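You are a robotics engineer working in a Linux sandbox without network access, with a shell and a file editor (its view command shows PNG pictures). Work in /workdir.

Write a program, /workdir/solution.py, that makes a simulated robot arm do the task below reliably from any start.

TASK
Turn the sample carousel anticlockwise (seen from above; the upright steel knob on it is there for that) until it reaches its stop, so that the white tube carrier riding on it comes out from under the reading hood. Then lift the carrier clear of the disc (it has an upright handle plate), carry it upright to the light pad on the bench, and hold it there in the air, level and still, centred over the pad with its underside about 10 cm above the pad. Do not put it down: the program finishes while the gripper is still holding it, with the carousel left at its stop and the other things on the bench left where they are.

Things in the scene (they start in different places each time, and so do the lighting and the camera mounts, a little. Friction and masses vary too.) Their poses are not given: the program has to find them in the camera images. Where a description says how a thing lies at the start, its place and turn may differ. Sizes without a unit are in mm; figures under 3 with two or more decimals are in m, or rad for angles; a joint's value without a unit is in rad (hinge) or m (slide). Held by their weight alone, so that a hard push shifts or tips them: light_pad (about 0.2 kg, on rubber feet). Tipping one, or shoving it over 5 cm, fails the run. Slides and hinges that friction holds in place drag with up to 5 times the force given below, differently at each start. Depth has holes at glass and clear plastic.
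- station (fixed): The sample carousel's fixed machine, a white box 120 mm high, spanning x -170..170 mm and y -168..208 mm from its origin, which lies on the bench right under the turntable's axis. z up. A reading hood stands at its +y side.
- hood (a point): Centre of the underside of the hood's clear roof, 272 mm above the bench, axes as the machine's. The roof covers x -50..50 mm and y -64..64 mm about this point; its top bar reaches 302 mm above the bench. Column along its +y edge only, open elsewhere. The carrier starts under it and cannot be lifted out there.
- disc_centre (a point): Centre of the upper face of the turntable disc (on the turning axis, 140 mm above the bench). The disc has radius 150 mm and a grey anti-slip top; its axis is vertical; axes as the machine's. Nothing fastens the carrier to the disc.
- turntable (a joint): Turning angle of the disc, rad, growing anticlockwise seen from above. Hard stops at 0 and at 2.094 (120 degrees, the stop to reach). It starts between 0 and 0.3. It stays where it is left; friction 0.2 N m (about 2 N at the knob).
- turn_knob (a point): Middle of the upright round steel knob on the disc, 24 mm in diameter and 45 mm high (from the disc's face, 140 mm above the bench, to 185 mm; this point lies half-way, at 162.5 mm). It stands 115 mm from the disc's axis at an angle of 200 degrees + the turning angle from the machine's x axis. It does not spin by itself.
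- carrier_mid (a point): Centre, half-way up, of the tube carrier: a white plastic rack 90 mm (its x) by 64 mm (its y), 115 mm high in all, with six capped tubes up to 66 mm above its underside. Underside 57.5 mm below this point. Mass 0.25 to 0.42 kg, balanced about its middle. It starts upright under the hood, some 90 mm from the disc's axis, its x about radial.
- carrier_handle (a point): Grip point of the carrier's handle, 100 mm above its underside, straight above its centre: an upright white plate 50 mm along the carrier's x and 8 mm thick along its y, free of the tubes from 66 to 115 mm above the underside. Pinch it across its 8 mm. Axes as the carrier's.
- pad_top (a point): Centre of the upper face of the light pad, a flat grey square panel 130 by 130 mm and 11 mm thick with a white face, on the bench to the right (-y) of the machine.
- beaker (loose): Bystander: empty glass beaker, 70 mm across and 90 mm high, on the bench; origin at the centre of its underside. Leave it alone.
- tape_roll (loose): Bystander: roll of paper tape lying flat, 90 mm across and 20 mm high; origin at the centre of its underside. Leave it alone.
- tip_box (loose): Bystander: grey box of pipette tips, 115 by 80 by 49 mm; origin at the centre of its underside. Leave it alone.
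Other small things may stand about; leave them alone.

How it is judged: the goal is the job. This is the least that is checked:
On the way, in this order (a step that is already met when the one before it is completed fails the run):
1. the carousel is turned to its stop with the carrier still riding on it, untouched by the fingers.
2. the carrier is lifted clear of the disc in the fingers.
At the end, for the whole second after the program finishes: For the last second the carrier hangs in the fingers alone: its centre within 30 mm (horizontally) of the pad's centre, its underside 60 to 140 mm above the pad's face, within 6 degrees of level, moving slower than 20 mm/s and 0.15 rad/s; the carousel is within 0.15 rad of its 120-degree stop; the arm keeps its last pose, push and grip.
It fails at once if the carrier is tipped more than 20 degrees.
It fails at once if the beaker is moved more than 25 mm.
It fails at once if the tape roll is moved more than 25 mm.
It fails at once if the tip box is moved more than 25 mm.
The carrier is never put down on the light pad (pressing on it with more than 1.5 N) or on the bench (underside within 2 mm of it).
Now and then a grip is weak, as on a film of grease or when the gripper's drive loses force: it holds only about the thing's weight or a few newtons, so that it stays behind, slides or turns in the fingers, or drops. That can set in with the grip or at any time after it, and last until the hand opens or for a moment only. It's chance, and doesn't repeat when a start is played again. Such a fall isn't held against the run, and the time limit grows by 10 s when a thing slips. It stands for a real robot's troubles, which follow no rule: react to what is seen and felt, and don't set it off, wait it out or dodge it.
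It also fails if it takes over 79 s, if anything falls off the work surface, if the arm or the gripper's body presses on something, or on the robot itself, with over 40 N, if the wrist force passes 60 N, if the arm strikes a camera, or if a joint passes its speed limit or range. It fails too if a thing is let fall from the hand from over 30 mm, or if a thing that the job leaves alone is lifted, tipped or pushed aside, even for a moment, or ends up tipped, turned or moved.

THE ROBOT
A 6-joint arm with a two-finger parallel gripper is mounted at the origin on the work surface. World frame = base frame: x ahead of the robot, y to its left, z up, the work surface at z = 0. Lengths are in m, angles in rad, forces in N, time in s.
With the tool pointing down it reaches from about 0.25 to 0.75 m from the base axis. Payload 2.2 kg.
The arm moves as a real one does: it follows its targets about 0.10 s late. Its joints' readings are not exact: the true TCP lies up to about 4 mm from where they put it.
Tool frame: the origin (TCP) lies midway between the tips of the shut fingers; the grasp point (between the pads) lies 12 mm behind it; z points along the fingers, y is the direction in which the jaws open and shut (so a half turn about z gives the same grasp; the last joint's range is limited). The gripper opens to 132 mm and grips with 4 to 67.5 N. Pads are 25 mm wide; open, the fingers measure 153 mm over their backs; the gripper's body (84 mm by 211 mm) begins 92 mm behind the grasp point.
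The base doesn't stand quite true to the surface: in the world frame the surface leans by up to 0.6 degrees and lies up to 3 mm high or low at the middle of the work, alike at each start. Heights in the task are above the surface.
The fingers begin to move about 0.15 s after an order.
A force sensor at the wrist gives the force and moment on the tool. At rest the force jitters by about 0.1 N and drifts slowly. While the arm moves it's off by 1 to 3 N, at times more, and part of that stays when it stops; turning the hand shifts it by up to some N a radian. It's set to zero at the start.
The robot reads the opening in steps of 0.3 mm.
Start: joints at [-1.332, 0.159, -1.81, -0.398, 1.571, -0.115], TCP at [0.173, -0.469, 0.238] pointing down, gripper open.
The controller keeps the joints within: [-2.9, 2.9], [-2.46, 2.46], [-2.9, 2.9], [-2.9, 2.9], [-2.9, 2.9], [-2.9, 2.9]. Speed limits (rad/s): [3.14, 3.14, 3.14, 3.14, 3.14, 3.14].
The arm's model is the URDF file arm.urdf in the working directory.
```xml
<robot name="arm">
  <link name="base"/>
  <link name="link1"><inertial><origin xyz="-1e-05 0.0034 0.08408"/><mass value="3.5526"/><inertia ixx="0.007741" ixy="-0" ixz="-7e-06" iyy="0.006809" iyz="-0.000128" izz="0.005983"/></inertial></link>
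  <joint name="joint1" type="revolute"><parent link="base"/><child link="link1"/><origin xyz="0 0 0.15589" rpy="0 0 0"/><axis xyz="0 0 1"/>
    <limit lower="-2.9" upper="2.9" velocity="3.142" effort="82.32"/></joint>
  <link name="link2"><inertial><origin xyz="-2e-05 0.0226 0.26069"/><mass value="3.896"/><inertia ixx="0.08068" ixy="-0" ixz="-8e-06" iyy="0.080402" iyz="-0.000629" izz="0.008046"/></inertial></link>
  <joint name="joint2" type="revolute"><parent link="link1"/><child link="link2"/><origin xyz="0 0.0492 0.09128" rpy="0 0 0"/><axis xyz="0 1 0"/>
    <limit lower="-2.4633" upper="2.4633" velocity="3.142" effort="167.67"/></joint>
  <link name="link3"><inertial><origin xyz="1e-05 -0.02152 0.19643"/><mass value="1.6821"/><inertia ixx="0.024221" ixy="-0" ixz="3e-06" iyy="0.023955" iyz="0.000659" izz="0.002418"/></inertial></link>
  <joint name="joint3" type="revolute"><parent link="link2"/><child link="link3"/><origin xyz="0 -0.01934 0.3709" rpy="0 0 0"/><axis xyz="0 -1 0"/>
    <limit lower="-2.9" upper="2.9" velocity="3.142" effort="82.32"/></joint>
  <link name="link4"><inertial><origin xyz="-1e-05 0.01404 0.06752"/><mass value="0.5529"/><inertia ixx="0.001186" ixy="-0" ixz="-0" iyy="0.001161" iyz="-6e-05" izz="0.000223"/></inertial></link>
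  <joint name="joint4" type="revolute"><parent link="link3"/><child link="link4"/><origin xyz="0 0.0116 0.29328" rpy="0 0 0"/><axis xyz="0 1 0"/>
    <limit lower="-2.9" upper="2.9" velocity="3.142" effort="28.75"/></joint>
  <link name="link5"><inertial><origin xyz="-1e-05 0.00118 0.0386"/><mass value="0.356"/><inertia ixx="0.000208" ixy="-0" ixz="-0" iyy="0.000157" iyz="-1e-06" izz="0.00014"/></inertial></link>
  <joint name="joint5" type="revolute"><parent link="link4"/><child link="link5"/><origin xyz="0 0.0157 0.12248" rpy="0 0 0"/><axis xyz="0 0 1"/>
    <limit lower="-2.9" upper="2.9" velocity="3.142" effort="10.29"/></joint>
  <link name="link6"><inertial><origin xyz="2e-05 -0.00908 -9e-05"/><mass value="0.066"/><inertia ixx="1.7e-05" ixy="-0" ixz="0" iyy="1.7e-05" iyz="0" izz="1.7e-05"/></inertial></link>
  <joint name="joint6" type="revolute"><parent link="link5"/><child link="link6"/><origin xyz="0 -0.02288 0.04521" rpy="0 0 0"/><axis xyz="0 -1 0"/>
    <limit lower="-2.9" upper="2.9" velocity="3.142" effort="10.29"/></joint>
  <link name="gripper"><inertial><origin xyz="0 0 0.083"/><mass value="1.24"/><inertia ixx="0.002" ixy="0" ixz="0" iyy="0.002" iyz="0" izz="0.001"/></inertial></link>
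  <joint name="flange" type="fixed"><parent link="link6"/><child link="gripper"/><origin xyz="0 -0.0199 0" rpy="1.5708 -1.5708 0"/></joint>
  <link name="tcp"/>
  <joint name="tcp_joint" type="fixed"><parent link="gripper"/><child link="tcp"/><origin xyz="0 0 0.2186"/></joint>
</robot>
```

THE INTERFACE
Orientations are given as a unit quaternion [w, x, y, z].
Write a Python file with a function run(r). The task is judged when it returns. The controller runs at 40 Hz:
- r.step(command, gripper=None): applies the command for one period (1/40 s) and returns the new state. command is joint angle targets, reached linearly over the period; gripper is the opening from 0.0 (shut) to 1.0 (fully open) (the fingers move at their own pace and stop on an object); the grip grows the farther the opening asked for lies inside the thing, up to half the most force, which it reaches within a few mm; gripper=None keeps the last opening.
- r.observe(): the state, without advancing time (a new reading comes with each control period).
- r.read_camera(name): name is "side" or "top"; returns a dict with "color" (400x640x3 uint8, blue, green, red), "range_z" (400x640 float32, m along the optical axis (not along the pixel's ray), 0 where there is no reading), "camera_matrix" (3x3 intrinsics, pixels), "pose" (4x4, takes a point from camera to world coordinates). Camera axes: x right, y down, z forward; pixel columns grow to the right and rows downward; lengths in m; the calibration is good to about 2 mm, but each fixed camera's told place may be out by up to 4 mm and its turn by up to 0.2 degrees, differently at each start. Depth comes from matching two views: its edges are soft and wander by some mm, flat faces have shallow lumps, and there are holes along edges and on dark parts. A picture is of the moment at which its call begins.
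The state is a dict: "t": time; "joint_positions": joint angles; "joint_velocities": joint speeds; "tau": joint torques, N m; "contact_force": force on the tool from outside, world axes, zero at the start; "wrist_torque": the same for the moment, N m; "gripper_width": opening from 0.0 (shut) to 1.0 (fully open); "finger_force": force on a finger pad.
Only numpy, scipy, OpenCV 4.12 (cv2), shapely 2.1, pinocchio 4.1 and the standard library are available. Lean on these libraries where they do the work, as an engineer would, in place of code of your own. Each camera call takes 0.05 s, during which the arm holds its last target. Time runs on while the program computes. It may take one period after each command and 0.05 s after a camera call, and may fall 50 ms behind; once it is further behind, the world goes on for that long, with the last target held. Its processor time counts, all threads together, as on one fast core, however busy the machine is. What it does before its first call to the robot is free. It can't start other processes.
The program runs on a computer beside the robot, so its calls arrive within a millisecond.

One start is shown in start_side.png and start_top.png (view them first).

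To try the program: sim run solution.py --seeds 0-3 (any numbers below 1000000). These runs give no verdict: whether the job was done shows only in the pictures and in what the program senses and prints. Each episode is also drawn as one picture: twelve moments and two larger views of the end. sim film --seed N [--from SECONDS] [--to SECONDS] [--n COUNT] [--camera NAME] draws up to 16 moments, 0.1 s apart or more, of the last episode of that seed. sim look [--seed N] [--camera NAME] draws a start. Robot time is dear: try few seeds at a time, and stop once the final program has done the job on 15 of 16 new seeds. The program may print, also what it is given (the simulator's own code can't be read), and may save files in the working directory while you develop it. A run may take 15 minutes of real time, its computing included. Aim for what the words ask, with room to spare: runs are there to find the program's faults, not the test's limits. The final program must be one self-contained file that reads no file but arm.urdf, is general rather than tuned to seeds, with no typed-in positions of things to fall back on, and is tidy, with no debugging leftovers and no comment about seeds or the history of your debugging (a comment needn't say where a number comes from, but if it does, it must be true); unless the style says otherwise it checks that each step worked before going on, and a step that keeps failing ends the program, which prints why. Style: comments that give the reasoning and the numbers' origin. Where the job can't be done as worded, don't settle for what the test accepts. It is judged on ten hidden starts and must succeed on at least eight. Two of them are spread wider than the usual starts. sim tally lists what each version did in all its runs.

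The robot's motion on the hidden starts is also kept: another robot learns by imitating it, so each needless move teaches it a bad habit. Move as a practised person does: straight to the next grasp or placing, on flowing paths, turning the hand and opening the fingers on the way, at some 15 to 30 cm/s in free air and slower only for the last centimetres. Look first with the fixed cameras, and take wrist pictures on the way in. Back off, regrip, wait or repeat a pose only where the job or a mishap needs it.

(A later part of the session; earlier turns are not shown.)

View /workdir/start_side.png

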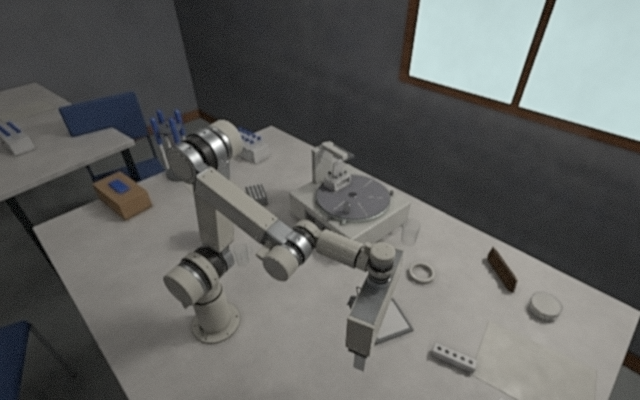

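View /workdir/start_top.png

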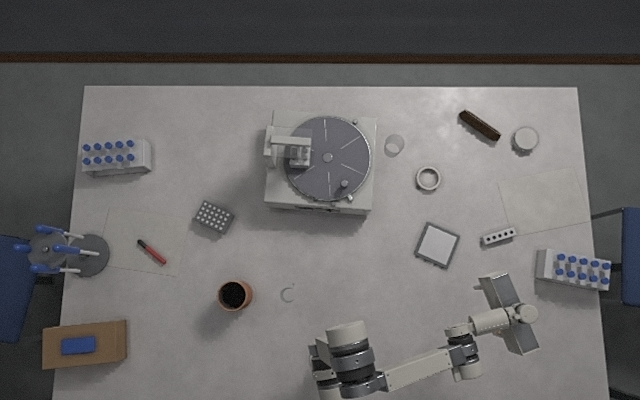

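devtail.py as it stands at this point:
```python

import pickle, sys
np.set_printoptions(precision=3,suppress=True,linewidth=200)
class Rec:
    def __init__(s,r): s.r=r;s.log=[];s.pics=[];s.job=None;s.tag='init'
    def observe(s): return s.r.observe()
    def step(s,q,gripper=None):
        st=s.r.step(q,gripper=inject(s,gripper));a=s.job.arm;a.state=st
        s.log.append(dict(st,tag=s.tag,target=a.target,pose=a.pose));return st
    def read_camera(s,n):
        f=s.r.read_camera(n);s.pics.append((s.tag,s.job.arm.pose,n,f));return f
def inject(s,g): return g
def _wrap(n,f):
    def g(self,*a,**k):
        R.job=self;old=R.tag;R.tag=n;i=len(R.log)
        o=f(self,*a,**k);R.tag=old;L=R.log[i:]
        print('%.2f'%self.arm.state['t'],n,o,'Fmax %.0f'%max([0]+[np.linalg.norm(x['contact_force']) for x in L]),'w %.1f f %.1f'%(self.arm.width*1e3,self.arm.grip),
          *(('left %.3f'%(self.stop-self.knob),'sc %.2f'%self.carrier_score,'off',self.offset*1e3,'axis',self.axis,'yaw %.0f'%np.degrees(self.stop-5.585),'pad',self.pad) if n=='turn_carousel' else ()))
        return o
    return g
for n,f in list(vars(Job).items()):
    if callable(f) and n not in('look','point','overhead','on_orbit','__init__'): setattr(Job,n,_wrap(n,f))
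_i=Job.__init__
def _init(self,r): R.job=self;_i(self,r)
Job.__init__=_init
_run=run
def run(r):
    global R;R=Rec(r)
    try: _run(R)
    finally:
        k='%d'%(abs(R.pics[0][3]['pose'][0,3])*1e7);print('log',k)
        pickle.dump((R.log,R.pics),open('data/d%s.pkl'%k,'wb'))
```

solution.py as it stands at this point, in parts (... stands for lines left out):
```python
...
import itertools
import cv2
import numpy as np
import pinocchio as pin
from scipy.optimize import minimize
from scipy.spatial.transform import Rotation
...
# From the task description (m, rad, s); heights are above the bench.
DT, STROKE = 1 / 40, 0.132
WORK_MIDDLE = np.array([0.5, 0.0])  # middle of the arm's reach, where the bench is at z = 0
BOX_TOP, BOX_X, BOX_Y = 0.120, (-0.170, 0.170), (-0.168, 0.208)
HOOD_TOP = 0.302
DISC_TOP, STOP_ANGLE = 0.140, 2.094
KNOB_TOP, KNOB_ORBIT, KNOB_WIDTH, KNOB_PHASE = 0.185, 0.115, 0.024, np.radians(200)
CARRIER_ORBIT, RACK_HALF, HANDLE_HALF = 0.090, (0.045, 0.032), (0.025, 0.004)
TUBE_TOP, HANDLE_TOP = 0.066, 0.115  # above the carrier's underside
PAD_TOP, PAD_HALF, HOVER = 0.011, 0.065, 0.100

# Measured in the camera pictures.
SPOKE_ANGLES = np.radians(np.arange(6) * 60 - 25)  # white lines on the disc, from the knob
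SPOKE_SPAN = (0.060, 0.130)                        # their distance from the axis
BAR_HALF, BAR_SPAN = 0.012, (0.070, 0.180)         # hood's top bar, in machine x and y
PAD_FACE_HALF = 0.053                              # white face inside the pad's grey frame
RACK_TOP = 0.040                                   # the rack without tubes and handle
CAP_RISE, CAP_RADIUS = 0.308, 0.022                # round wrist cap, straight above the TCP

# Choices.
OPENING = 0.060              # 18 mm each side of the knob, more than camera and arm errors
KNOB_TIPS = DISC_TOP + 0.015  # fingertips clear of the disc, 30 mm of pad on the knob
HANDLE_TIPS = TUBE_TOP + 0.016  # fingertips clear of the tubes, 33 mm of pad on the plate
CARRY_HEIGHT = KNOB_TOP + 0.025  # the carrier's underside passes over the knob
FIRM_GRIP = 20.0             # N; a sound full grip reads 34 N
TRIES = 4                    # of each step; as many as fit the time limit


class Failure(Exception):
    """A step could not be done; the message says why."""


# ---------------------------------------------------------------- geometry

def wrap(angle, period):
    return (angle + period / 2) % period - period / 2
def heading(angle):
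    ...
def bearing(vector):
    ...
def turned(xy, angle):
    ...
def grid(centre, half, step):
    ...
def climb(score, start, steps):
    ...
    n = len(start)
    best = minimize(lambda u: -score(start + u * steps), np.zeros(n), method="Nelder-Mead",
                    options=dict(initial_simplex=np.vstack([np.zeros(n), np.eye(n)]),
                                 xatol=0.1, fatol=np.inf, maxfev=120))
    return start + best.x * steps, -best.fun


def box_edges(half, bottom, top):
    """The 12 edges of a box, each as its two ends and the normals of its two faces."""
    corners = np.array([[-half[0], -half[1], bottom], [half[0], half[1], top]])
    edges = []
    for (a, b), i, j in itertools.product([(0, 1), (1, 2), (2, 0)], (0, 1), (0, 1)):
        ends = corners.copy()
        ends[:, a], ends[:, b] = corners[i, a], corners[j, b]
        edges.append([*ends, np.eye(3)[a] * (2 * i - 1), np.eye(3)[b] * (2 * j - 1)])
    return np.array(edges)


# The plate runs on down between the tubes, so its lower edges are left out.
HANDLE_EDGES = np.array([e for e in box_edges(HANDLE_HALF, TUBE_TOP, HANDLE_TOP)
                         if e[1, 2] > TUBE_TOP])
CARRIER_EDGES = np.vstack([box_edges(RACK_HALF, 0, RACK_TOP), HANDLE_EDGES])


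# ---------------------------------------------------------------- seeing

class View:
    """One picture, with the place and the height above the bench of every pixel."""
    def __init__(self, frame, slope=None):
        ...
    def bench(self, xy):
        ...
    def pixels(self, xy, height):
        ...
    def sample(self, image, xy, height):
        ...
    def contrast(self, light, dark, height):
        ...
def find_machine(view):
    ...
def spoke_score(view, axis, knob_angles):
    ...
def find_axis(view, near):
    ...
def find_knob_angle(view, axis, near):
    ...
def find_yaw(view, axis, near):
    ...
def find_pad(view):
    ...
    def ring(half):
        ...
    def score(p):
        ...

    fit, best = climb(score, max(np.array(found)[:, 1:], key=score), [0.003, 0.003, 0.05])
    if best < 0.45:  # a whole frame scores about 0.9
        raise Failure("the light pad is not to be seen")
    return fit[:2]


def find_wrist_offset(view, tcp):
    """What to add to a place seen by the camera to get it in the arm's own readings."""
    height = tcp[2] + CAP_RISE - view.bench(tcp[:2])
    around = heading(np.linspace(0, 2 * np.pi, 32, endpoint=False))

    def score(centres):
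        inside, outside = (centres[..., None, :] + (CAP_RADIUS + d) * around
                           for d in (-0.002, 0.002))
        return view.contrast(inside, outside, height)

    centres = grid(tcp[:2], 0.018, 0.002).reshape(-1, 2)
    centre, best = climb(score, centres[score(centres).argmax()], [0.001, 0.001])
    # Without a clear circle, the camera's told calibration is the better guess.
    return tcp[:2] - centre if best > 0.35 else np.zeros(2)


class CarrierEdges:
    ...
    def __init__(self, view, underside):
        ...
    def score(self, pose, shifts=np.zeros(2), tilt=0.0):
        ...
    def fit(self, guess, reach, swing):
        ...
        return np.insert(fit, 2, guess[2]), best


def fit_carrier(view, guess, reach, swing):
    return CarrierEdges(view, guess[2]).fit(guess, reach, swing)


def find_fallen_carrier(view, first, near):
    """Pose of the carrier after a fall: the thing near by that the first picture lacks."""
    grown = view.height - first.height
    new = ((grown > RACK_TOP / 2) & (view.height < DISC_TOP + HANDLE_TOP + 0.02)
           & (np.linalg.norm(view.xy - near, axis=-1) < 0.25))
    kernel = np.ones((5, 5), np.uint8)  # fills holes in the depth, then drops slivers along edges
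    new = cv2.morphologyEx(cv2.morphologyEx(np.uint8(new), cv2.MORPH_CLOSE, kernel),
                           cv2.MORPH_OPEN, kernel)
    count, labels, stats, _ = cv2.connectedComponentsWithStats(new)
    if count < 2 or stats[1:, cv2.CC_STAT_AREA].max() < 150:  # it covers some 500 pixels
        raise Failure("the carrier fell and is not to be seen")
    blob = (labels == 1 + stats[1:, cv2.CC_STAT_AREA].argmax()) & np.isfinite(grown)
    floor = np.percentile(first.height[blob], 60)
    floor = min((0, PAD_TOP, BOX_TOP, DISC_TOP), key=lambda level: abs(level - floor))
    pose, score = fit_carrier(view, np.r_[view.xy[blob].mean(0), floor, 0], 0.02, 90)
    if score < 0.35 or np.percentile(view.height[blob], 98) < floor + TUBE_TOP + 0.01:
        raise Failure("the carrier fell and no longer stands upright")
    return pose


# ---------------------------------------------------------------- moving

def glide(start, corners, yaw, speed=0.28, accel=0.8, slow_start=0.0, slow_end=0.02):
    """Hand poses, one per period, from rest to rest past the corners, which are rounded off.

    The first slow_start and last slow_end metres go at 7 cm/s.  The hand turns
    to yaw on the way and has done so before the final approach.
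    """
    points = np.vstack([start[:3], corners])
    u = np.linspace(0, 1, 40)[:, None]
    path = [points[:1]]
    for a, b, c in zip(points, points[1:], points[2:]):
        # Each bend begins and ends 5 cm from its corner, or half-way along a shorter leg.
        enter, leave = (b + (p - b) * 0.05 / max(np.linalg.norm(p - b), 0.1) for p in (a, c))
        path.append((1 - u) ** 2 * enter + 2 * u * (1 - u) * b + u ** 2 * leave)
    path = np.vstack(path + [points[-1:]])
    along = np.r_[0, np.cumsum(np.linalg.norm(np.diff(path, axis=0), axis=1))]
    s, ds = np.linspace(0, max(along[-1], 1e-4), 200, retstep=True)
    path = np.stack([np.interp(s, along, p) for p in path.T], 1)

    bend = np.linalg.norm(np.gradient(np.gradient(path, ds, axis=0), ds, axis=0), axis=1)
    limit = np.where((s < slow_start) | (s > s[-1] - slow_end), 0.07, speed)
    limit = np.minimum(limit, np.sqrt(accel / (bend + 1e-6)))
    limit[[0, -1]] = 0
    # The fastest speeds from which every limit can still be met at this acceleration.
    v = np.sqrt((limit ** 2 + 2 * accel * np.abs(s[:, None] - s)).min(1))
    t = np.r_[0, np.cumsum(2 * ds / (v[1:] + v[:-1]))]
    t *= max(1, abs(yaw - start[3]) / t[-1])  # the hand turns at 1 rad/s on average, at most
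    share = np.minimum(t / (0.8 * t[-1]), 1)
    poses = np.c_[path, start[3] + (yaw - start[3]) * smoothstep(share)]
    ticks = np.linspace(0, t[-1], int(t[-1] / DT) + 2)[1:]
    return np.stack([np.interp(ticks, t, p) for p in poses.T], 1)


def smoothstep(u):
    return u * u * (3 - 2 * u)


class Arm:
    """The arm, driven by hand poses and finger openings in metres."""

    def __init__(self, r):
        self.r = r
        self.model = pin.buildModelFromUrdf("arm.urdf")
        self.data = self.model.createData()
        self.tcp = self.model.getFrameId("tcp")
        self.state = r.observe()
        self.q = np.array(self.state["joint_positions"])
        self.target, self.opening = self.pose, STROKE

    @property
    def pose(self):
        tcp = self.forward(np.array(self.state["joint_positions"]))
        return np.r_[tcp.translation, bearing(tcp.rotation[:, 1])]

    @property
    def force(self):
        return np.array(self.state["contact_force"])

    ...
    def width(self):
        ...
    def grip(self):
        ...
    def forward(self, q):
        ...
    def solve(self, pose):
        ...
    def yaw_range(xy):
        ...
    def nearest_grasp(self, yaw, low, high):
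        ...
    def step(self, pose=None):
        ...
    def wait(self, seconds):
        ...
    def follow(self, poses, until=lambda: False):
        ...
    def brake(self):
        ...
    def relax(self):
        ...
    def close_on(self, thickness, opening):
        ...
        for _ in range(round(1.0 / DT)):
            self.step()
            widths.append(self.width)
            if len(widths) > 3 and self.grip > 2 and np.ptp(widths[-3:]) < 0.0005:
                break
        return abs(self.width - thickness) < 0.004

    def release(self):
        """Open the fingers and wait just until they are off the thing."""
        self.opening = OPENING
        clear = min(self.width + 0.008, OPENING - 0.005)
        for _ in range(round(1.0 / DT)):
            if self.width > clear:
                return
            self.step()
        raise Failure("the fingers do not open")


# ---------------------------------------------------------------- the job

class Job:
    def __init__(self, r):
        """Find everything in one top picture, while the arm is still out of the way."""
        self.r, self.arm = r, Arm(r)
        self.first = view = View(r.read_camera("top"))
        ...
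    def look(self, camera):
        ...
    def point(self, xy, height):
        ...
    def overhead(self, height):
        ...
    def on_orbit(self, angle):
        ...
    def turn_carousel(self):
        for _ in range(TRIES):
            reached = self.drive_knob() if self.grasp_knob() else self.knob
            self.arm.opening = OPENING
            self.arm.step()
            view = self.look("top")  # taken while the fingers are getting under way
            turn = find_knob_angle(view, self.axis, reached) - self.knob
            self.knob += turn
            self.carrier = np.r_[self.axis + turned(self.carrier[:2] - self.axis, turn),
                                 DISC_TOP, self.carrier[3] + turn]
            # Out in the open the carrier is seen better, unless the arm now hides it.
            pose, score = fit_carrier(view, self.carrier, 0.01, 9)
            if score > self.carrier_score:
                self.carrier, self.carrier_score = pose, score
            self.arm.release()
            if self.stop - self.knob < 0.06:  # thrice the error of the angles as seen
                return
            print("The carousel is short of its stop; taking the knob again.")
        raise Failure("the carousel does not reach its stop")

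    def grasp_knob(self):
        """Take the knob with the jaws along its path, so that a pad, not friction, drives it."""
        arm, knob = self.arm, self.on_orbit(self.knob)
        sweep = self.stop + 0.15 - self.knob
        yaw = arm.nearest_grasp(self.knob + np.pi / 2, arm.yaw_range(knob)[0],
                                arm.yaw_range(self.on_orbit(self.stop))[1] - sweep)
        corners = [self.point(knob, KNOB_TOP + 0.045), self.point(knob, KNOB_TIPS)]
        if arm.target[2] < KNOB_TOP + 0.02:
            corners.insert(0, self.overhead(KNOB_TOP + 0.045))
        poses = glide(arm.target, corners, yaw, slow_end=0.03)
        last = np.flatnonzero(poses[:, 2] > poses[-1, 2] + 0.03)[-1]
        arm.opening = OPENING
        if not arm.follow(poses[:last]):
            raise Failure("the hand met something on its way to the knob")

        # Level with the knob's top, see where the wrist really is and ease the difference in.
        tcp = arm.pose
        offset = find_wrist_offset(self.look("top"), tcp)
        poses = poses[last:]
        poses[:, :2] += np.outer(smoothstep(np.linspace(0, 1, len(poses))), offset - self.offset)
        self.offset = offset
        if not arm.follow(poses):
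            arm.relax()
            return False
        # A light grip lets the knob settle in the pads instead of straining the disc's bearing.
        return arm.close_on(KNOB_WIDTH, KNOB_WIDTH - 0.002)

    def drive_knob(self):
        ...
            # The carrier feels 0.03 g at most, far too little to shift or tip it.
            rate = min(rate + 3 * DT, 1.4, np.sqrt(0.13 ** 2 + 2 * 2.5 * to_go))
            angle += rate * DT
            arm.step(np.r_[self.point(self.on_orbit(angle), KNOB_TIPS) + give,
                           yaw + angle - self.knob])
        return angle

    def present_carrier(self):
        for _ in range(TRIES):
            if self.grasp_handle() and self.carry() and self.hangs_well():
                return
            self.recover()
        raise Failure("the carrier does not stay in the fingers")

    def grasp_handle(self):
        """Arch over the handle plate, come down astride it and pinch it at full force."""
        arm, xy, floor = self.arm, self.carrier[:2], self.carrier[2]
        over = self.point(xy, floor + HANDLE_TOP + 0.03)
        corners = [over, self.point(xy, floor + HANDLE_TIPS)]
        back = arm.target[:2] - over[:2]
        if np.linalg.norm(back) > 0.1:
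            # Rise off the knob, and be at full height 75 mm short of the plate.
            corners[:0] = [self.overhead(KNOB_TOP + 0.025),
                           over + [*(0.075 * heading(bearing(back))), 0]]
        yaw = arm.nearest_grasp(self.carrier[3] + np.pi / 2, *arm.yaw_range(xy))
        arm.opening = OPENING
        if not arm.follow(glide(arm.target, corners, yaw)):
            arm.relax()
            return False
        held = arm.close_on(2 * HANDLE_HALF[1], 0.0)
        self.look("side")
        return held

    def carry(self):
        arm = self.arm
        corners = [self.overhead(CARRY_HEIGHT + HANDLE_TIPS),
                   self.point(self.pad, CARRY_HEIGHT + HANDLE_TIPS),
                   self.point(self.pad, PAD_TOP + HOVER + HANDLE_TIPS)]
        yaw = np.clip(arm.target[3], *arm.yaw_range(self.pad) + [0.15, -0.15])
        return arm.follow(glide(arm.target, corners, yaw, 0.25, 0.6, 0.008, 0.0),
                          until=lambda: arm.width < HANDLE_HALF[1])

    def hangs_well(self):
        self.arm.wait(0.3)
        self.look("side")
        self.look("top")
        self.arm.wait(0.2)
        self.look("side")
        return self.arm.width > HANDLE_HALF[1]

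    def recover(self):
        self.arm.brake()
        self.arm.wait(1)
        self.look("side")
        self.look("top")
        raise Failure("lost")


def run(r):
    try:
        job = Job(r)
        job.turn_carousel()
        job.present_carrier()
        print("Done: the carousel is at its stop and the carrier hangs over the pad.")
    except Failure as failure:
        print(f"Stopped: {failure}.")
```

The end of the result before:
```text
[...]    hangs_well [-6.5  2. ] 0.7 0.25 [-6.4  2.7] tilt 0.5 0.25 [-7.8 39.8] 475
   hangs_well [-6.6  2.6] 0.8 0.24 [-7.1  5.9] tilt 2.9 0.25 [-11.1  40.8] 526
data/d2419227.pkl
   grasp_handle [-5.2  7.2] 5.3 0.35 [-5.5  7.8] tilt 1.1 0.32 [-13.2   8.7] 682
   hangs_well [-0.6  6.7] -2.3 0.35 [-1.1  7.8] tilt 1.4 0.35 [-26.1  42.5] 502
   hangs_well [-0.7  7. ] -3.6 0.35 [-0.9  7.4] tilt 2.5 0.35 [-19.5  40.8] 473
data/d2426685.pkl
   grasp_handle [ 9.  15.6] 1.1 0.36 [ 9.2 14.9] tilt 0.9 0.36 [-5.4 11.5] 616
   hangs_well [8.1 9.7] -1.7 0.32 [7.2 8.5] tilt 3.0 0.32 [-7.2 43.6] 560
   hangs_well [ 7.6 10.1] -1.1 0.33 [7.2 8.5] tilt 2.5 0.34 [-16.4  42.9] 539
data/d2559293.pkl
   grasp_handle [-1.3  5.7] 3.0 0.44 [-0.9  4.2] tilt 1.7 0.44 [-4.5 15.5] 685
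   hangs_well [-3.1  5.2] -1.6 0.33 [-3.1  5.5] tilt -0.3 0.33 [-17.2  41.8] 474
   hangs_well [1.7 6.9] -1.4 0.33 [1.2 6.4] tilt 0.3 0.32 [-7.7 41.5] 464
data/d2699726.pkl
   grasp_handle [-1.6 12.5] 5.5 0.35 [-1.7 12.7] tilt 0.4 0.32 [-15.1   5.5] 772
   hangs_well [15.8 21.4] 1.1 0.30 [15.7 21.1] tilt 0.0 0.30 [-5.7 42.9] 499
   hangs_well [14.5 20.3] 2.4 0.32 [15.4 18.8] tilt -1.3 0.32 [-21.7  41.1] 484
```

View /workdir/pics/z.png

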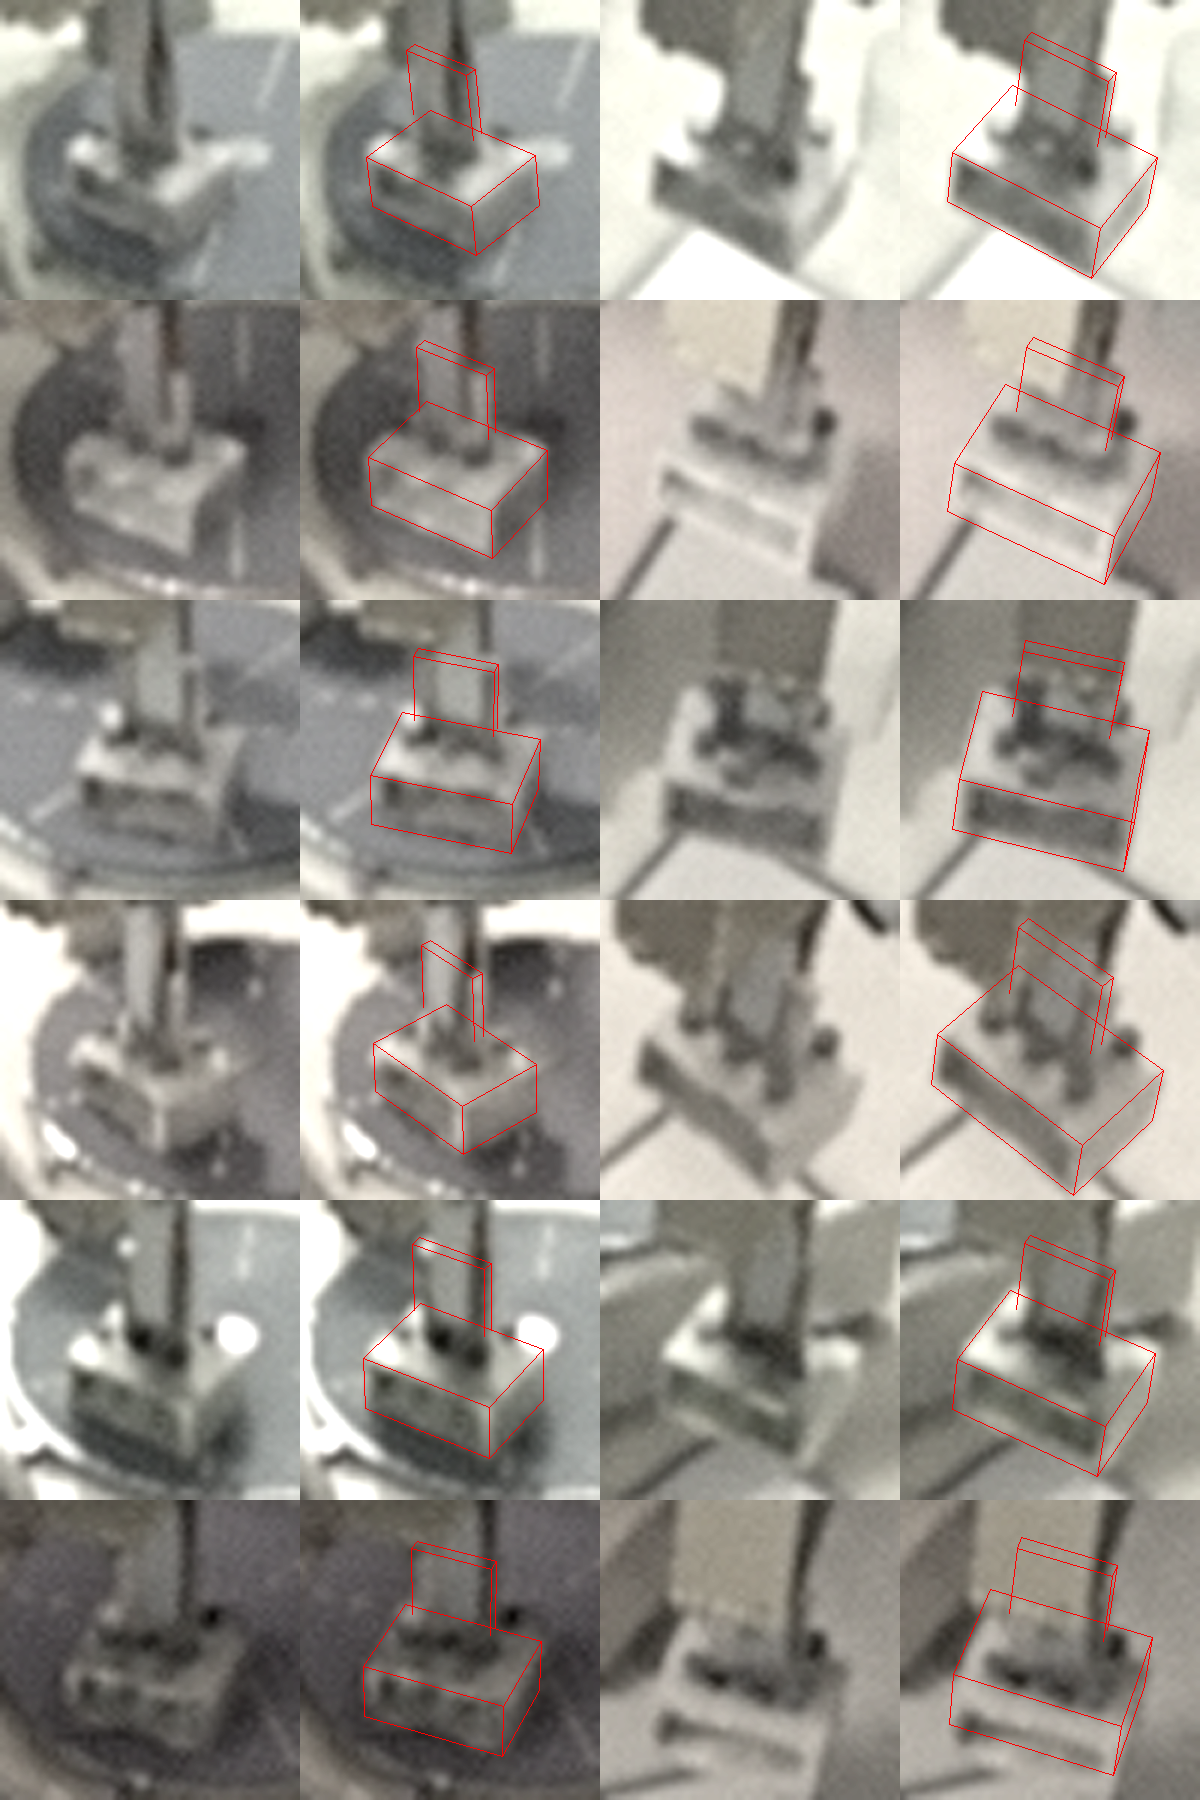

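```bash
cd /workdir; cat > t7.py <<'E'
from solution import *
import solution as S,pickle,glob
from scipy.optimize import least_squares
np.set_printoptions(precision=1,suppress=True,linewidth=200)
class R:
    def observe(s): return L[0]
for fn in sorted(glob.glob('data/d*.pkl')):
    L,P=pickle.load(open(fn,'rb'));v=View(P[0][3]);c=find_axis(v,find_machine(v)[0]);A=Arm(R())
    X=np.array([s['pose'][:2] for s in L if s['tag']=='drive_knob'])
    f=least_squares(lambda p:np.linalg.norm(X-p[:2],axis=1)-p[2],[*c,.115]).x
    s=min(L,key=lambda s:abs(s['pose']-P[1][1]).sum());T=A.forward(s['joint_positions']);w=View(P[1][3],v.slope)
    lean=-.308*T.rotation[:2,2]
    o=find_wrist_offset(w,P[1][1])
    g=[s for s in L if s['tag']=='grasp_handle' and s['finger_force']>0.1][0]
    print(fn,'arc',(f-[*c,0])*1e3,'cap',o*1e3,'with lean',(o+lean)*1e3,'diff',(o+lean-f[:2]+c)*1e3,'touch w %.1f'%(g['gripper_width']*132),g['contact_force'])
E
python3 t7.py
```

```text
data/d2303175.pkl arc [  2.9   0.1 112.6] cap [5.1 0.5] with lean [ 0.6 -0.1] diff [-2.3 -0.2] touch w 15.7 [-2.2 -0.6  1.6]
data/d2336369.pkl arc [  5.4  -0.  112.2] cap [ 9.  -1.3] with lean [ 3.8 -1.1] diff [-1.6 -1.1] touch w 9.5 [-0.9  0.1  1.1]
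data/d2419227.pkl arc [  2.8  -1.5 111.3] cap [ 7.2 -3.3] with lean [ 2.  -2.6] diff [-0.8 -1.2] touch w 15.7 [-2.7 -2.1  0.8]
data/d2426685.pkl arc [ -4.8  -2.5 111.3] cap [-0.9 -3.4] with lean [-4.7 -3.5] diff [ 0.1 -1. ] touch w 15.7 [-2.5  1.2  2.3]
data/d2559293.pkl arc [  0.1   1.  112.1] cap [ 3.2 -0.4] with lean [-1.4  0. ] diff [-1.6 -1. ] touch w 15.7 [-5.2 -0.3  3.2]
data/d2699726.pkl arc [  3.    0.4 114.5] cap [ 6.7 -2.1] with lean [ 1.8 -0.9] diff [-1.3 -1.4] touch w 9.5 [-1.1 -0.6  1.5]
```

```bash
cd /workdir; python3 - <<'E'
s=open('solution.py').read()
def rep(a,b):
    global s
    assert s.count(a)==1,(a,s.count(a));s=s.replace(a,b)
rep("CAP_RISE, CAP_RADIUS = 0.308, 0.022                # round wrist cap, straight above the TCP\n",
"""RACK_MEDIAN = 0.042                                # median height of its side-view points
CAP_RISE, CAP_RADIUS = 0.310, 0.022                # round wrist cap, up the tool's axis
""")
a=s.index("# Choices.");b=s.index("class Failure")
s=s[:a]+'''# Choices.
CLEARANCE = 0.018                # each open finger from the thing: above camera plus arm error
KNOB_TIPS = DISC_TOP + 0.015     # fingertips clear of the disc, 30 mm of finger on the knob
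HANDLE_TIPS = TUBE_TOP + 0.016   # fingertips clear of the tubes, 33 mm of finger on the plate
CARRY_HEIGHT = KNOB_TOP + 0.025  # the carrier's underside passes over the knob
FIRM_GRIP = 20.0                 # N; a sound full grip reads 34 N
AT_STOP = 0.06                   # rad; a disc at its stop is seen up to 0.02 short of it
TRIES = 4                        # of each step, before the program gives up


'''+s[b:]
rep("CARRIER_ORBIT, RACK_HALF, HANDLE_HALF = 0.090, (0.045, 0.032), (0.025, 0.004)","CARRIER_ORBIT, RACK_SIZE = 0.090, (0.090, 0.064)\nHANDLE_LENGTH, HANDLE_WIDTH = 0.050, 0.008")
rep("def box_edges(half, bottom, top):","def box_edges(length, width, bottom, top):")
rep("[[-half[0], -half[1], bottom], [half[0], half[1], top]]","[[-length / 2, -width / 2, bottom], [length / 2, width / 2, top]]")
rep("box_edges(HANDLE_HALF, TUBE","box_edges(HANDLE_LENGTH, HANDLE_WIDTH, TUBE")
rep("box_edges(RACK_HALF,","box_edges(*RACK_SIZE,")
rep("def find_wrist_offset(view, tcp):","def find_wrist_offset(view, cap):")
rep("tcp[2] + CAP_RISE - view.bench(tcp[:2])","cap[2] - view.bench(cap[:2])")
rep("grid(tcp[:2], 0.018","grid(cap[:2], 0.018");rep("return tcp[:2] - centre","return cap[:2] - centre")
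rep('''        tcp = arm.pose
        offset = find_wrist_offset(self.look("top"), tcp)''','''        offset = find_wrist_offset(self.look("top"), arm.cap)''')
rep('''    @property
    def force(self):''','''    @property
    def cap(self):
        """Centre of the wrist cap; the moving hand leans enough to shift it by some mm."""
        return self.forward(np.array(self.state["joint_positions"])).act(np.r_[0, 0, -CAP_RISE])

    @property
    def force(self):''')
rep('''def find_fallen_carrier(''','''def measure_sag(view, pose):
    """How far the hanging carrier is below the pose it was gripped for (side view, to 2 mm)."""
    within = np.abs(turned(view.xy - pose[:2], -pose[3])) < np.array(RACK_SIZE) / 2 + 0.016
    heights = view.height[within.all(-1)] - pose[2]
    sag = 0.0
    for _ in range(3):  # the window follows the rack, to keep handle and fingers out of it
        rack = heights[(heights > -0.05) & (heights < TUBE_TOP + 0.004 - sag)]
        if len(rack) < 100:  # it covers some 500 pixels
            raise Failure("the carrier is not to be seen in the fingers")
        sag = RACK_MEDIAN - np.median(rack)
    return sag


def measure_tilt(view, pose):
    """How far the hanging carrier has swung between the pads (side view, to 3 degrees)."""
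    edges = CarrierEdges(view, pose[2])
    shifts = grid(np.zeros(2), 0.026, 0.002).reshape(-1, 2)
    tilts = np.radians(np.arange(-16, 17, 2))
    scores = np.array([edges.score(pose, shifts, tilt).max() for tilt in tilts])
    # The peak is broad and ragged, so its middle is steadier than its highest point.
    return np.average(tilts, weights=np.maximum(scores - 0.9 * scores.max(), 1e-9))


def find_fallen_carrier(''')
rep("speed=0.28, accel=0.8, slow_start=0.0, slow_end=0.02):","speed=0.28, accel=0.8, slow_start=0.0, slow_end=0.02, slow=0.07):")
rep("metres go at 7 cm/s.  The hand turns\n    to yaw","metres go at the slow speed.  The hand\n    turns to yaw")
rep("slow_end), 0.07, speed)","slow_end), slow, speed)")
a=s.index("    def release(self)");b=s.index("# ---------------------------------------------------------------- the job")
s=s[:a]+'''    def open_for(self, thickness):
        """Have the fingers go, during the next move, to a width that clears a thing that thick."""
        self.opening = thickness + 2 * CLEARANCE

    def release(self, thickness):
        """Open the fingers and wait just until they are off a thing that thick."""
        self.open_for(thickness)
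        for _ in range(round(2.0 / DT)):
            if self.width > thickness + 0.008:
                return
            self.step()
        raise Failure("the fingers do not open")


'''+s[b:]
rep("            self.arm.opening = OPENING\n","            self.arm.open_for(KNOB_WIDTH)\n")
rep("self.arm.release()","self.arm.release(KNOB_WIDTH)")
rep("< 0.06:  # thrice the error of the angles as seen","< AT_STOP:")
rep('''        arm.opening = OPENING
        if not arm.follow(poses[:last])''','''        arm.open_for(KNOB_WIDTH)
        if not arm.follow(poses[:last])''')
rep("KNOB_WIDTH - 0.002)","KNOB_WIDTH - 0.001)")
a=s.index("    def present_carrier");b=s.index("def run(r)")
s=s[:a]+'''    def present_carrier(self):
        """Bring the carrier over the pad, taking it afresh whenever the grip lets it down."""
        seat = self.carrier
        remedy = None
        for _ in range(TRIES):
            if remedy == "set down":
                print("The grip is poor; standing the carrier on the disc to take it afresh.")
                remedy = None if self.set_down(seat) else "search"
            if remedy == "search":
                print("The carrier is not in the fingers; looking for it.")
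                self.search()
            if not self.grasp_handle():
                remedy = "search"
            elif self.carry() and self.hangs_well():
                return
            elif self.holding():
                remedy = "set down"
            elif self.distance_to(self.carrier) < 0.01:
                print("The carrier stayed behind; taking it again.")
                remedy = None
            else:
                remedy = "search"
        raise Failure("the carrier does not stay firmly in the fingers")

    def holding(self):
        return self.arm.width > HANDLE_WIDTH / 2

    def distance_to(self, place):
        return np.linalg.norm(self.arm.pose[:2] - self.offset - place[:2])

    def grasp_handle(self):
        """Come down astride the handle plate and pinch it at full force."""
        arm, xy, floor = self.arm, self.carrier[:2], self.carrier[2]
        corners = [self.point(xy, floor + HANDLE_TIPS)]
        if self.distance_to(xy) > 0.05:
            # An arch: off the knob, and above the plate while still 75 mm short of it.
            over = self.point(xy, max(floor + HANDLE_TOP + 0.03, CARRY_HEIGHT))
            short = over + [*(0.075 * heading(bearing(arm.target[:3] - over))), 0]
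            corners[:0] = [self.overhead(CARRY_HEIGHT), short, over]
        else:
            arm.release(HANDLE_WIDTH)
        yaw = arm.nearest_grasp(self.carrier[3] + np.pi / 2, *arm.yaw_range(xy))
        for poses in np.array_split(glide(arm.target, corners, yaw), 2):
            if not arm.follow(poses):
                arm.relax()
                return False
            arm.open_for(HANDLE_WIDTH)  # narrower, so not before the knob is left behind
        return arm.close_on(HANDLE_WIDTH, 0.0)

    def carry(self):
        """Lift, cross and sink to the place over the pad; False if the grip fails on the way."""
        arm = self.arm
        level = CARRY_HEIGHT
        if self.carrier[2] < BOX_TOP:  # picked off the bench: a flat arch will do
            level = PAD_TOP + HOVER + min(self.distance_to(self.pad) / 2, 0.05)
        corners = [self.overhead(level + HANDLE_TIPS),
                   self.point(self.pad, level + HANDLE_TIPS),
                   self.point(self.pad, PAD_TOP + HOVER + HANDLE_TIPS)]
        # Any heading will do over the pad, so the hand turns only if its last joint must.
        yaw = np.clip(arm.target[3], *arm.yaw_range(self.pad) + [0.15, -0.15])
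        grips = [arm.grip]

        def failing():
            grips.append(arm.grip)
            return not self.holding() or max(grips[-6:]) < FIRM_GRIP

        poses = glide(arm.target, corners, yaw, 0.25, 0.6, slow_start=0.008, slow_end=0.0)
        if arm.follow(poses, until=failing):
            return True
        arm.brake()
        return False

    def hangs_well(self):
        """Check that the carrier hangs level, still and at its height, and the disc is home."""
        arm = self.arm
        arm.wait(0.25)  # the arm follows 0.1 s late, then settles
        xy = arm.target[:2]
        pose = np.r_[xy, PAD_TOP + HOVER, arm.target[3] + np.pi / 2]
        earlier = measure_sag(self.look("side"), pose)
        if self.stop - find_knob_angle(self.look("top"), self.axis, self.stop) > 2 * AT_STOP:
            raise Failure("the carousel has come off its stop")
        arm.wait(0.2)  # a carrier that slides is lower in the second picture
        view = self.look("side")
        sag = measure_sag(view, pose)
        tilt = measure_tilt(view, pose - [0, 0, sag, 0])
        arm.step()
        # With over 20 mm of sag the plate has passed the middle of the pads.
        if not (sag - earlier < 0.003 and sag < 0.02 and abs(tilt) < np.radians(5)):
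            return False
        if sag > 0.01:  # it slid for a moment and holds again: make up the height
            arm.follow(glide(arm.target, [arm.target[:3] + [0, 0, sag]], arm.target[3]))
            arm.wait(0.4)
        return self.holding() and arm.grip > FIRM_GRIP

    def set_down(self, seat):
        """Stand the carrier on its seat on the disc (bench and pad are barred); False if lost."""
        arm = self.arm
        down = self.point(seat[:2], DISC_TOP + HANDLE_TIPS)
        corners = [down]
        if self.distance_to(seat) > 0.02:
            corners[:0] = [self.overhead(CARRY_HEIGHT + HANDLE_TIPS),
                           self.point(seat[:2], CARRY_HEIGHT + HANDLE_TIPS)]
        yaw = arm.nearest_grasp(seat[3] + np.pi / 2, *arm.yaw_range(seat[:2]))
        # It may hang lower by up to the length gripped, so that much is felt for slowly.
        slack = HANDLE_TOP - HANDLE_TIPS

        def landed():
            return arm.target[2] < down[2] + slack and arm.force[2] > 4  # N; above sensor error

        poses = glide(arm.target, corners, yaw, 0.25, 0.6, slow_end=slack, slow=0.025)
        arm.follow(poses, until=lambda: landed() or not self.holding())
        if not self.holding():
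            arm.brake()
            return False
        arm.relax()
        if self.distance_to(seat) > 0.02:
            raise Failure("the carrier met something on its way back to the disc")
        self.carrier = np.r_[arm.pose[:2] - self.offset, DISC_TOP, arm.target[3] + np.pi / 2]
        return True

    def search(self):
        """Swing the arm aside, where it hides nothing from the top camera, and find the carrier."""
        arm = self.arm
        near = arm.pose[:2] - self.offset
        arm.release(HANDLE_WIDTH)
        swing = -0.55  # rad about the base: a quarter of a metre, away from the hood
        up = self.overhead(HOOD_TOP + 0.01)
        aside = np.r_[turned(up[:2], swing), up[2]]
        if not arm.follow(glide(arm.target, [up, aside], arm.target[3] + swing, slow_end=0.0)):
            raise Failure("the hand met something while moving aside")
        self.carrier = find_fallen_carrier(self.look("top"), self.first, near)


'''+s[b:]
rep('''            raise Failure("the carrier is not to be seen in the fingers")''','''            return np.nan''')
rep('''below the pose it was gripped for (side view, to 2 mm)."""''','''below the pose (side view, to 2 mm); NaN if it is gone."""''')
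rep('''        tilt = measure_tilt(view, pose - [0, 0, sag, 0])
        arm.step()
        # With over 20 mm of sag the plate has passed the middle of the pads.
        if not (sag - earlier < 0.003 and sag < 0.02 and abs(tilt) < np.radians(5)):
''','''        # With over 20 mm of sag the plate's top is down to the middle of the pads.
        sound = (sag - earlier < 0.004 and sag < 0.02
                 and abs(measure_tilt(view, pose - [0, 0, sag, 0])) < np.radians(5))
        arm.step()
        if not sound:
''')
rep('''        xy = arm.target[:2]
        pose = np.r_[xy, PAD''','''        pose = np.r_[arm.target[:2], PAD''')
open('solution.py','w').write(s)
d=open('devtail.py').read()
d=d.replace("'on_orbit',","'on_orbit','holding','distance_to','present_carrier',")
d+='''
def _pw(f,k):
    def g(*a):
        o=f(*a);print('   ',f.__name__,np.round(o*k,1),end='');return o
    return g
measure_sag=_pw(measure_sag,1e3);measure_tilt=_pw(measure_tilt,57.3);find_fallen_carrier=_pw(find_fallen_carrier,1e3)
'''
open('devtail.py','w').write(d)
E
cat solution.py devtail.py > dev.py; sim run dev.py --seeds 8-15 | grep -v drawn
```

```text
seed 8: ran (13.93 s, 0.36 s of it while the program computed)
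  peaks (forces smoothed over 0.04 s; joint_speed as a share of its limit): {'wrist_N': 20.9, 'joint_speed': 0.5}
  printed:
    4.29 grasp_knob True Fmax 3 w 23.3 f 7.0
    6.34 drive_knob 5.566844663834576 Fmax 19 w 23.3 f 10.7
    6.57 turn_carousel None Fmax 21 w 34.7 f 0.0 left 0.019 sc 0.67 off [1.807 1.484] axis [0.61  0.213] yaw -2 pad [ 0.588 -0.297]
    8.69 grasp_handle True Fmax 3 w 7.8 f 33.7
    11.92 carry True Fmax 5 w 7.8 f 33.7
        measure_sag -2.1    measure_sag -1.0    measure_tilt 1.512.63 hangs_well True Fmax 4 w 7.8 f 33.7
    Done: the carousel is at its stop and the carrier hangs over the pad.
    log 2639627
seed 9: ran (13.32 s, 0.42 s of it while the program computed)
  peaks (forces smoothed over 0.04 s; joint_speed as a share of its limit): {'wrist_N': 16.04, 'joint_speed': 0.48}
  printed:
    4.04 grasp_knob True Fmax 3 w 23.3 f 7.0
    6.27 drive_knob 5.69559080509854 Fmax 16 w 23.3 f 9.4
    6.49 turn_carousel None Fmax 16 w 34.7 f 0.0 left 0.017 sc 0.65 off [-3.218 -3.251] axis [0.586 0.129] yaw 5 pad [ 0.508 -0.258]
    8.62 grasp_handle True Fmax 4 w 7.8 f 33.7
    11.32 carry True Fmax 6 w 7.8 f 33.7
        measure_sag -3.5    measure_sag -1.0    measure_tilt 1.912.02 hangs_well True Fmax 5 w 7.8 f 33.7
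    Done: the carousel is at its stop and the carrier hangs over the pad.
    log 2410529
seed 10: ran (36.47 s, 0.69 s of it while the program computed)
  peaks (forces smoothed over 0.04 s; joint_speed as a share of its limit): {'wrist_N': 17.8, 'joint_speed': 0.52}
  printed:
    3.94 grasp_knob True Fmax 2 w 23.3 f 7.0
    6.19 drive_knob 5.513992628587143 Fmax 19 w 23.3 f 10.3
    6.42 turn_carousel None Fmax 19 w 34.7 f 0.0 left 0.020 sc 0.64 off [ 1.704 -0.992] axis [0.619 0.066] yaw -6 pad [ 0.469 -0.291]
    8.52 grasp_handle True Fmax 2 w 7.8 f 33.7
    11.12 carry True Fmax 6 w 7.8 f 33.7
        measure_sag -0.2    measure_sag 1.5    measure_tilt 11.011.83 hangs_well False Fmax 4 w 7.8 f 33.7
    The grip is poor; standing the carrier on the disc to take it afresh.
    15.61 set_down True Fmax 6 w 7.8 f 33.7
    16.28 grasp_handle True Fmax 3 w 7.8 f 33.8
    18.88 carry True Fmax 5 w 7.8 f 33.7
        measure_sag 1.8    measure_sag 2.6    measure_tilt 8.919.62 hangs_well False Fmax 4 w 7.8 f 33.7
    The grip is poor; standing the carrier on the disc to take it afresh.
    23.40 set_down True Fmax 5 w 7.8 f 33.7
    24.07 grasp_handle True Fmax 2 w 7.8 f 33.8
    26.68 carry True Fmax 5 w 7.8 f 33.7
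        measure_sag 1.2    measure_sag 1.9    measure_tilt 9.227.40 hangs_well False Fmax 4 w 7.8 f 33.7
    The grip is poor; standing the carrier on the disc to take it afresh.
    31.18 set_down True Fmax 6 w 7.8 f 33.7
    31.85 grasp_handle True Fmax 2 w 7.8 f 33.7
    34.45 carry True Fmax 5 w 7.8 f 33.7
        measure_sag 1.0    measure_sag 2.4    measure_tilt 9.935.17 hangs_well False Fmax 4 w 7.8 f 33.7
    Stopped: the carrier does not stay firmly in the fingers.
    log 2686002
seed 11: ran (14.2 s, 0.38 s of it while the program computed)
  peaks (forces smoothed over 0.04 s; joint_speed as a share of its limit): {'wrist_N': 25.71, 'joint_speed': 0.57}
  printed:
    3.89 grasp_knob True Fmax 7 w 23.3 f 7.2
    6.59 drive_knob 4.903693212616891 Fmax 22 w 23.3 f 11.8
    6.82 turn_carousel None Fmax 26 w 34.7 f 0.0 left -0.006 sc 0.71 off [ 5.303 -0.163] axis [0.531 0.029] yaw -44 pad [ 0.444 -0.436]
    8.92 grasp_handle True Fmax 5 w 7.8 f 33.7
    12.17 carry True Fmax 5 w 7.8 f 33.7
        measure_sag 0.4    measure_sag 1.8    measure_tilt -0.012.90 hangs_well True Fmax 4 w 7.8 f 33.7
    Done: the carousel is at its stop and the carrier hangs over the pad.
    log 2399976
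seed 12: ran (13.57 s, 0.4 s of it while the program computed)
  peaks (forces smoothed over 0.04 s; joint_speed as a share of its limit): {'wrist_N': 22.3, 'joint_speed': 0.54}
  printed:
    4.10 grasp_knob True Fmax 12 w 23.3 f 8.1
    6.55 drive_knob 4.977099137419242 Fmax 22 w 23.3 f 10.8
    6.78 turn_carousel None Fmax 23 w 34.7 f 0.0 left -0.003 sc 0.74 off [ 0.82  -1.571] axis [0.618 0.058] yaw -38 pad [ 0.454 -0.271]
    8.88 grasp_handle True Fmax 5 w 7.8 f 33.7
    11.55 carry True Fmax 6 w 7.8 f 33.7
        measure_sag 3.0    measure_sag 5.5    measure_tilt -0.212.28 hangs_well True Fmax 4 w 7.8 f 33.7
    Done: the carousel is at its stop and the carrier hangs over the pad.
    log 2526090
seed 13: ran (23.49 s, 0.47 s of it while the program computed)
  peaks (forces smoothed over 0.04 s; joint_speed as a share of its limit): {'wrist_N': 19.08, 'joint_speed': 0.52}
  printed:
    4.11 grasp_knob True Fmax 3 w 23.3 f 7.1
    6.51 drive_knob 5.5079487425948175 Fmax 15 w 23.3 f 9.8
    6.73 turn_carousel None Fmax 19 w 34.7 f 0.0 left 0.008 sc 0.70 off [-1.744 -3.053] axis [0.591 0.132] yaw -7 pad [ 0.455 -0.411]
    8.83 grasp_handle True Fmax 3 w 7.8 f 33.8
    12.18 carry True Fmax 6 w 7.8 f 33.7
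        measure_sag -1.4    measure_sag -1.2    measure_tilt -5.212.91 hangs_well False Fmax 5 w 7.8 f 33.7
    The grip is poor; standing the carrier on the disc to take it afresh.
    17.46 set_down True Fmax 7 w 7.8 f 33.7
    18.13 grasp_handle True Fmax 5 w 7.8 f 33.8
    21.48 carry True Fmax 7 w 7.8 f 33.7
        measure_sag -2.0    measure_sag 0.7    measure_tilt -3.922.19 hangs_well True Fmax 5 w 7.8 f 33.7
    Done: the carousel is at its stop and the carrier hangs over the pad.
    log 2662679
seed 14: ran (6.97 s, 0.32 s of it while the program computed)
  peaks (forces smoothed over 0.04 s; joint_speed as a share of its limit): {'wrist_N': 14.6, 'joint_speed': 0.51}
  printed:
    4.27 grasp_knob True Fmax 6 w 23.3 f 7.1
    Stopped: the hand cannot reach [ 0.807  0.096  0.157 -1.862].
    log 2634111
seed 15: ran (16.17 s, 0.37 s of it while the program computed)
  peaks (forces smoothed over 0.04 s; joint_speed as a share of its limit): {'wrist_N': 21.94, 'joint_speed': 0.56}
  printed:
    4.19 grasp_knob True Fmax 9 w 23.3 f 8.0
    6.87 drive_knob 5.099431912447689 Fmax 19 w 23.3 f 10.7
    7.09 turn_carousel None Fmax 23 w 34.7 f 0.0 left -0.012 sc 0.76 off [ 1.019 -1.485] axis [0.516 0.157] yaw -33 pad [ 0.507 -0.182]
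    9.22 grasp_handle True Fmax 5 w 7.8 f 33.7
    10.02 carry False Fmax 4 w 0.6 f 0.0
    The carrier stayed behind; taking it again.
    11.44 grasp_handle True Fmax 4 w 7.8 f 33.7
    14.17 carry True Fmax 6 w 7.8 f 33.7
        measure_sag 3.8    measure_sag 4.8    measure_tilt 0.014.87 hangs_well True Fmax 4 w 7.8 f 33.7
    Done: the carousel is at its stop and the carrier hangs over the pad.
    log 2382742
8 run
```

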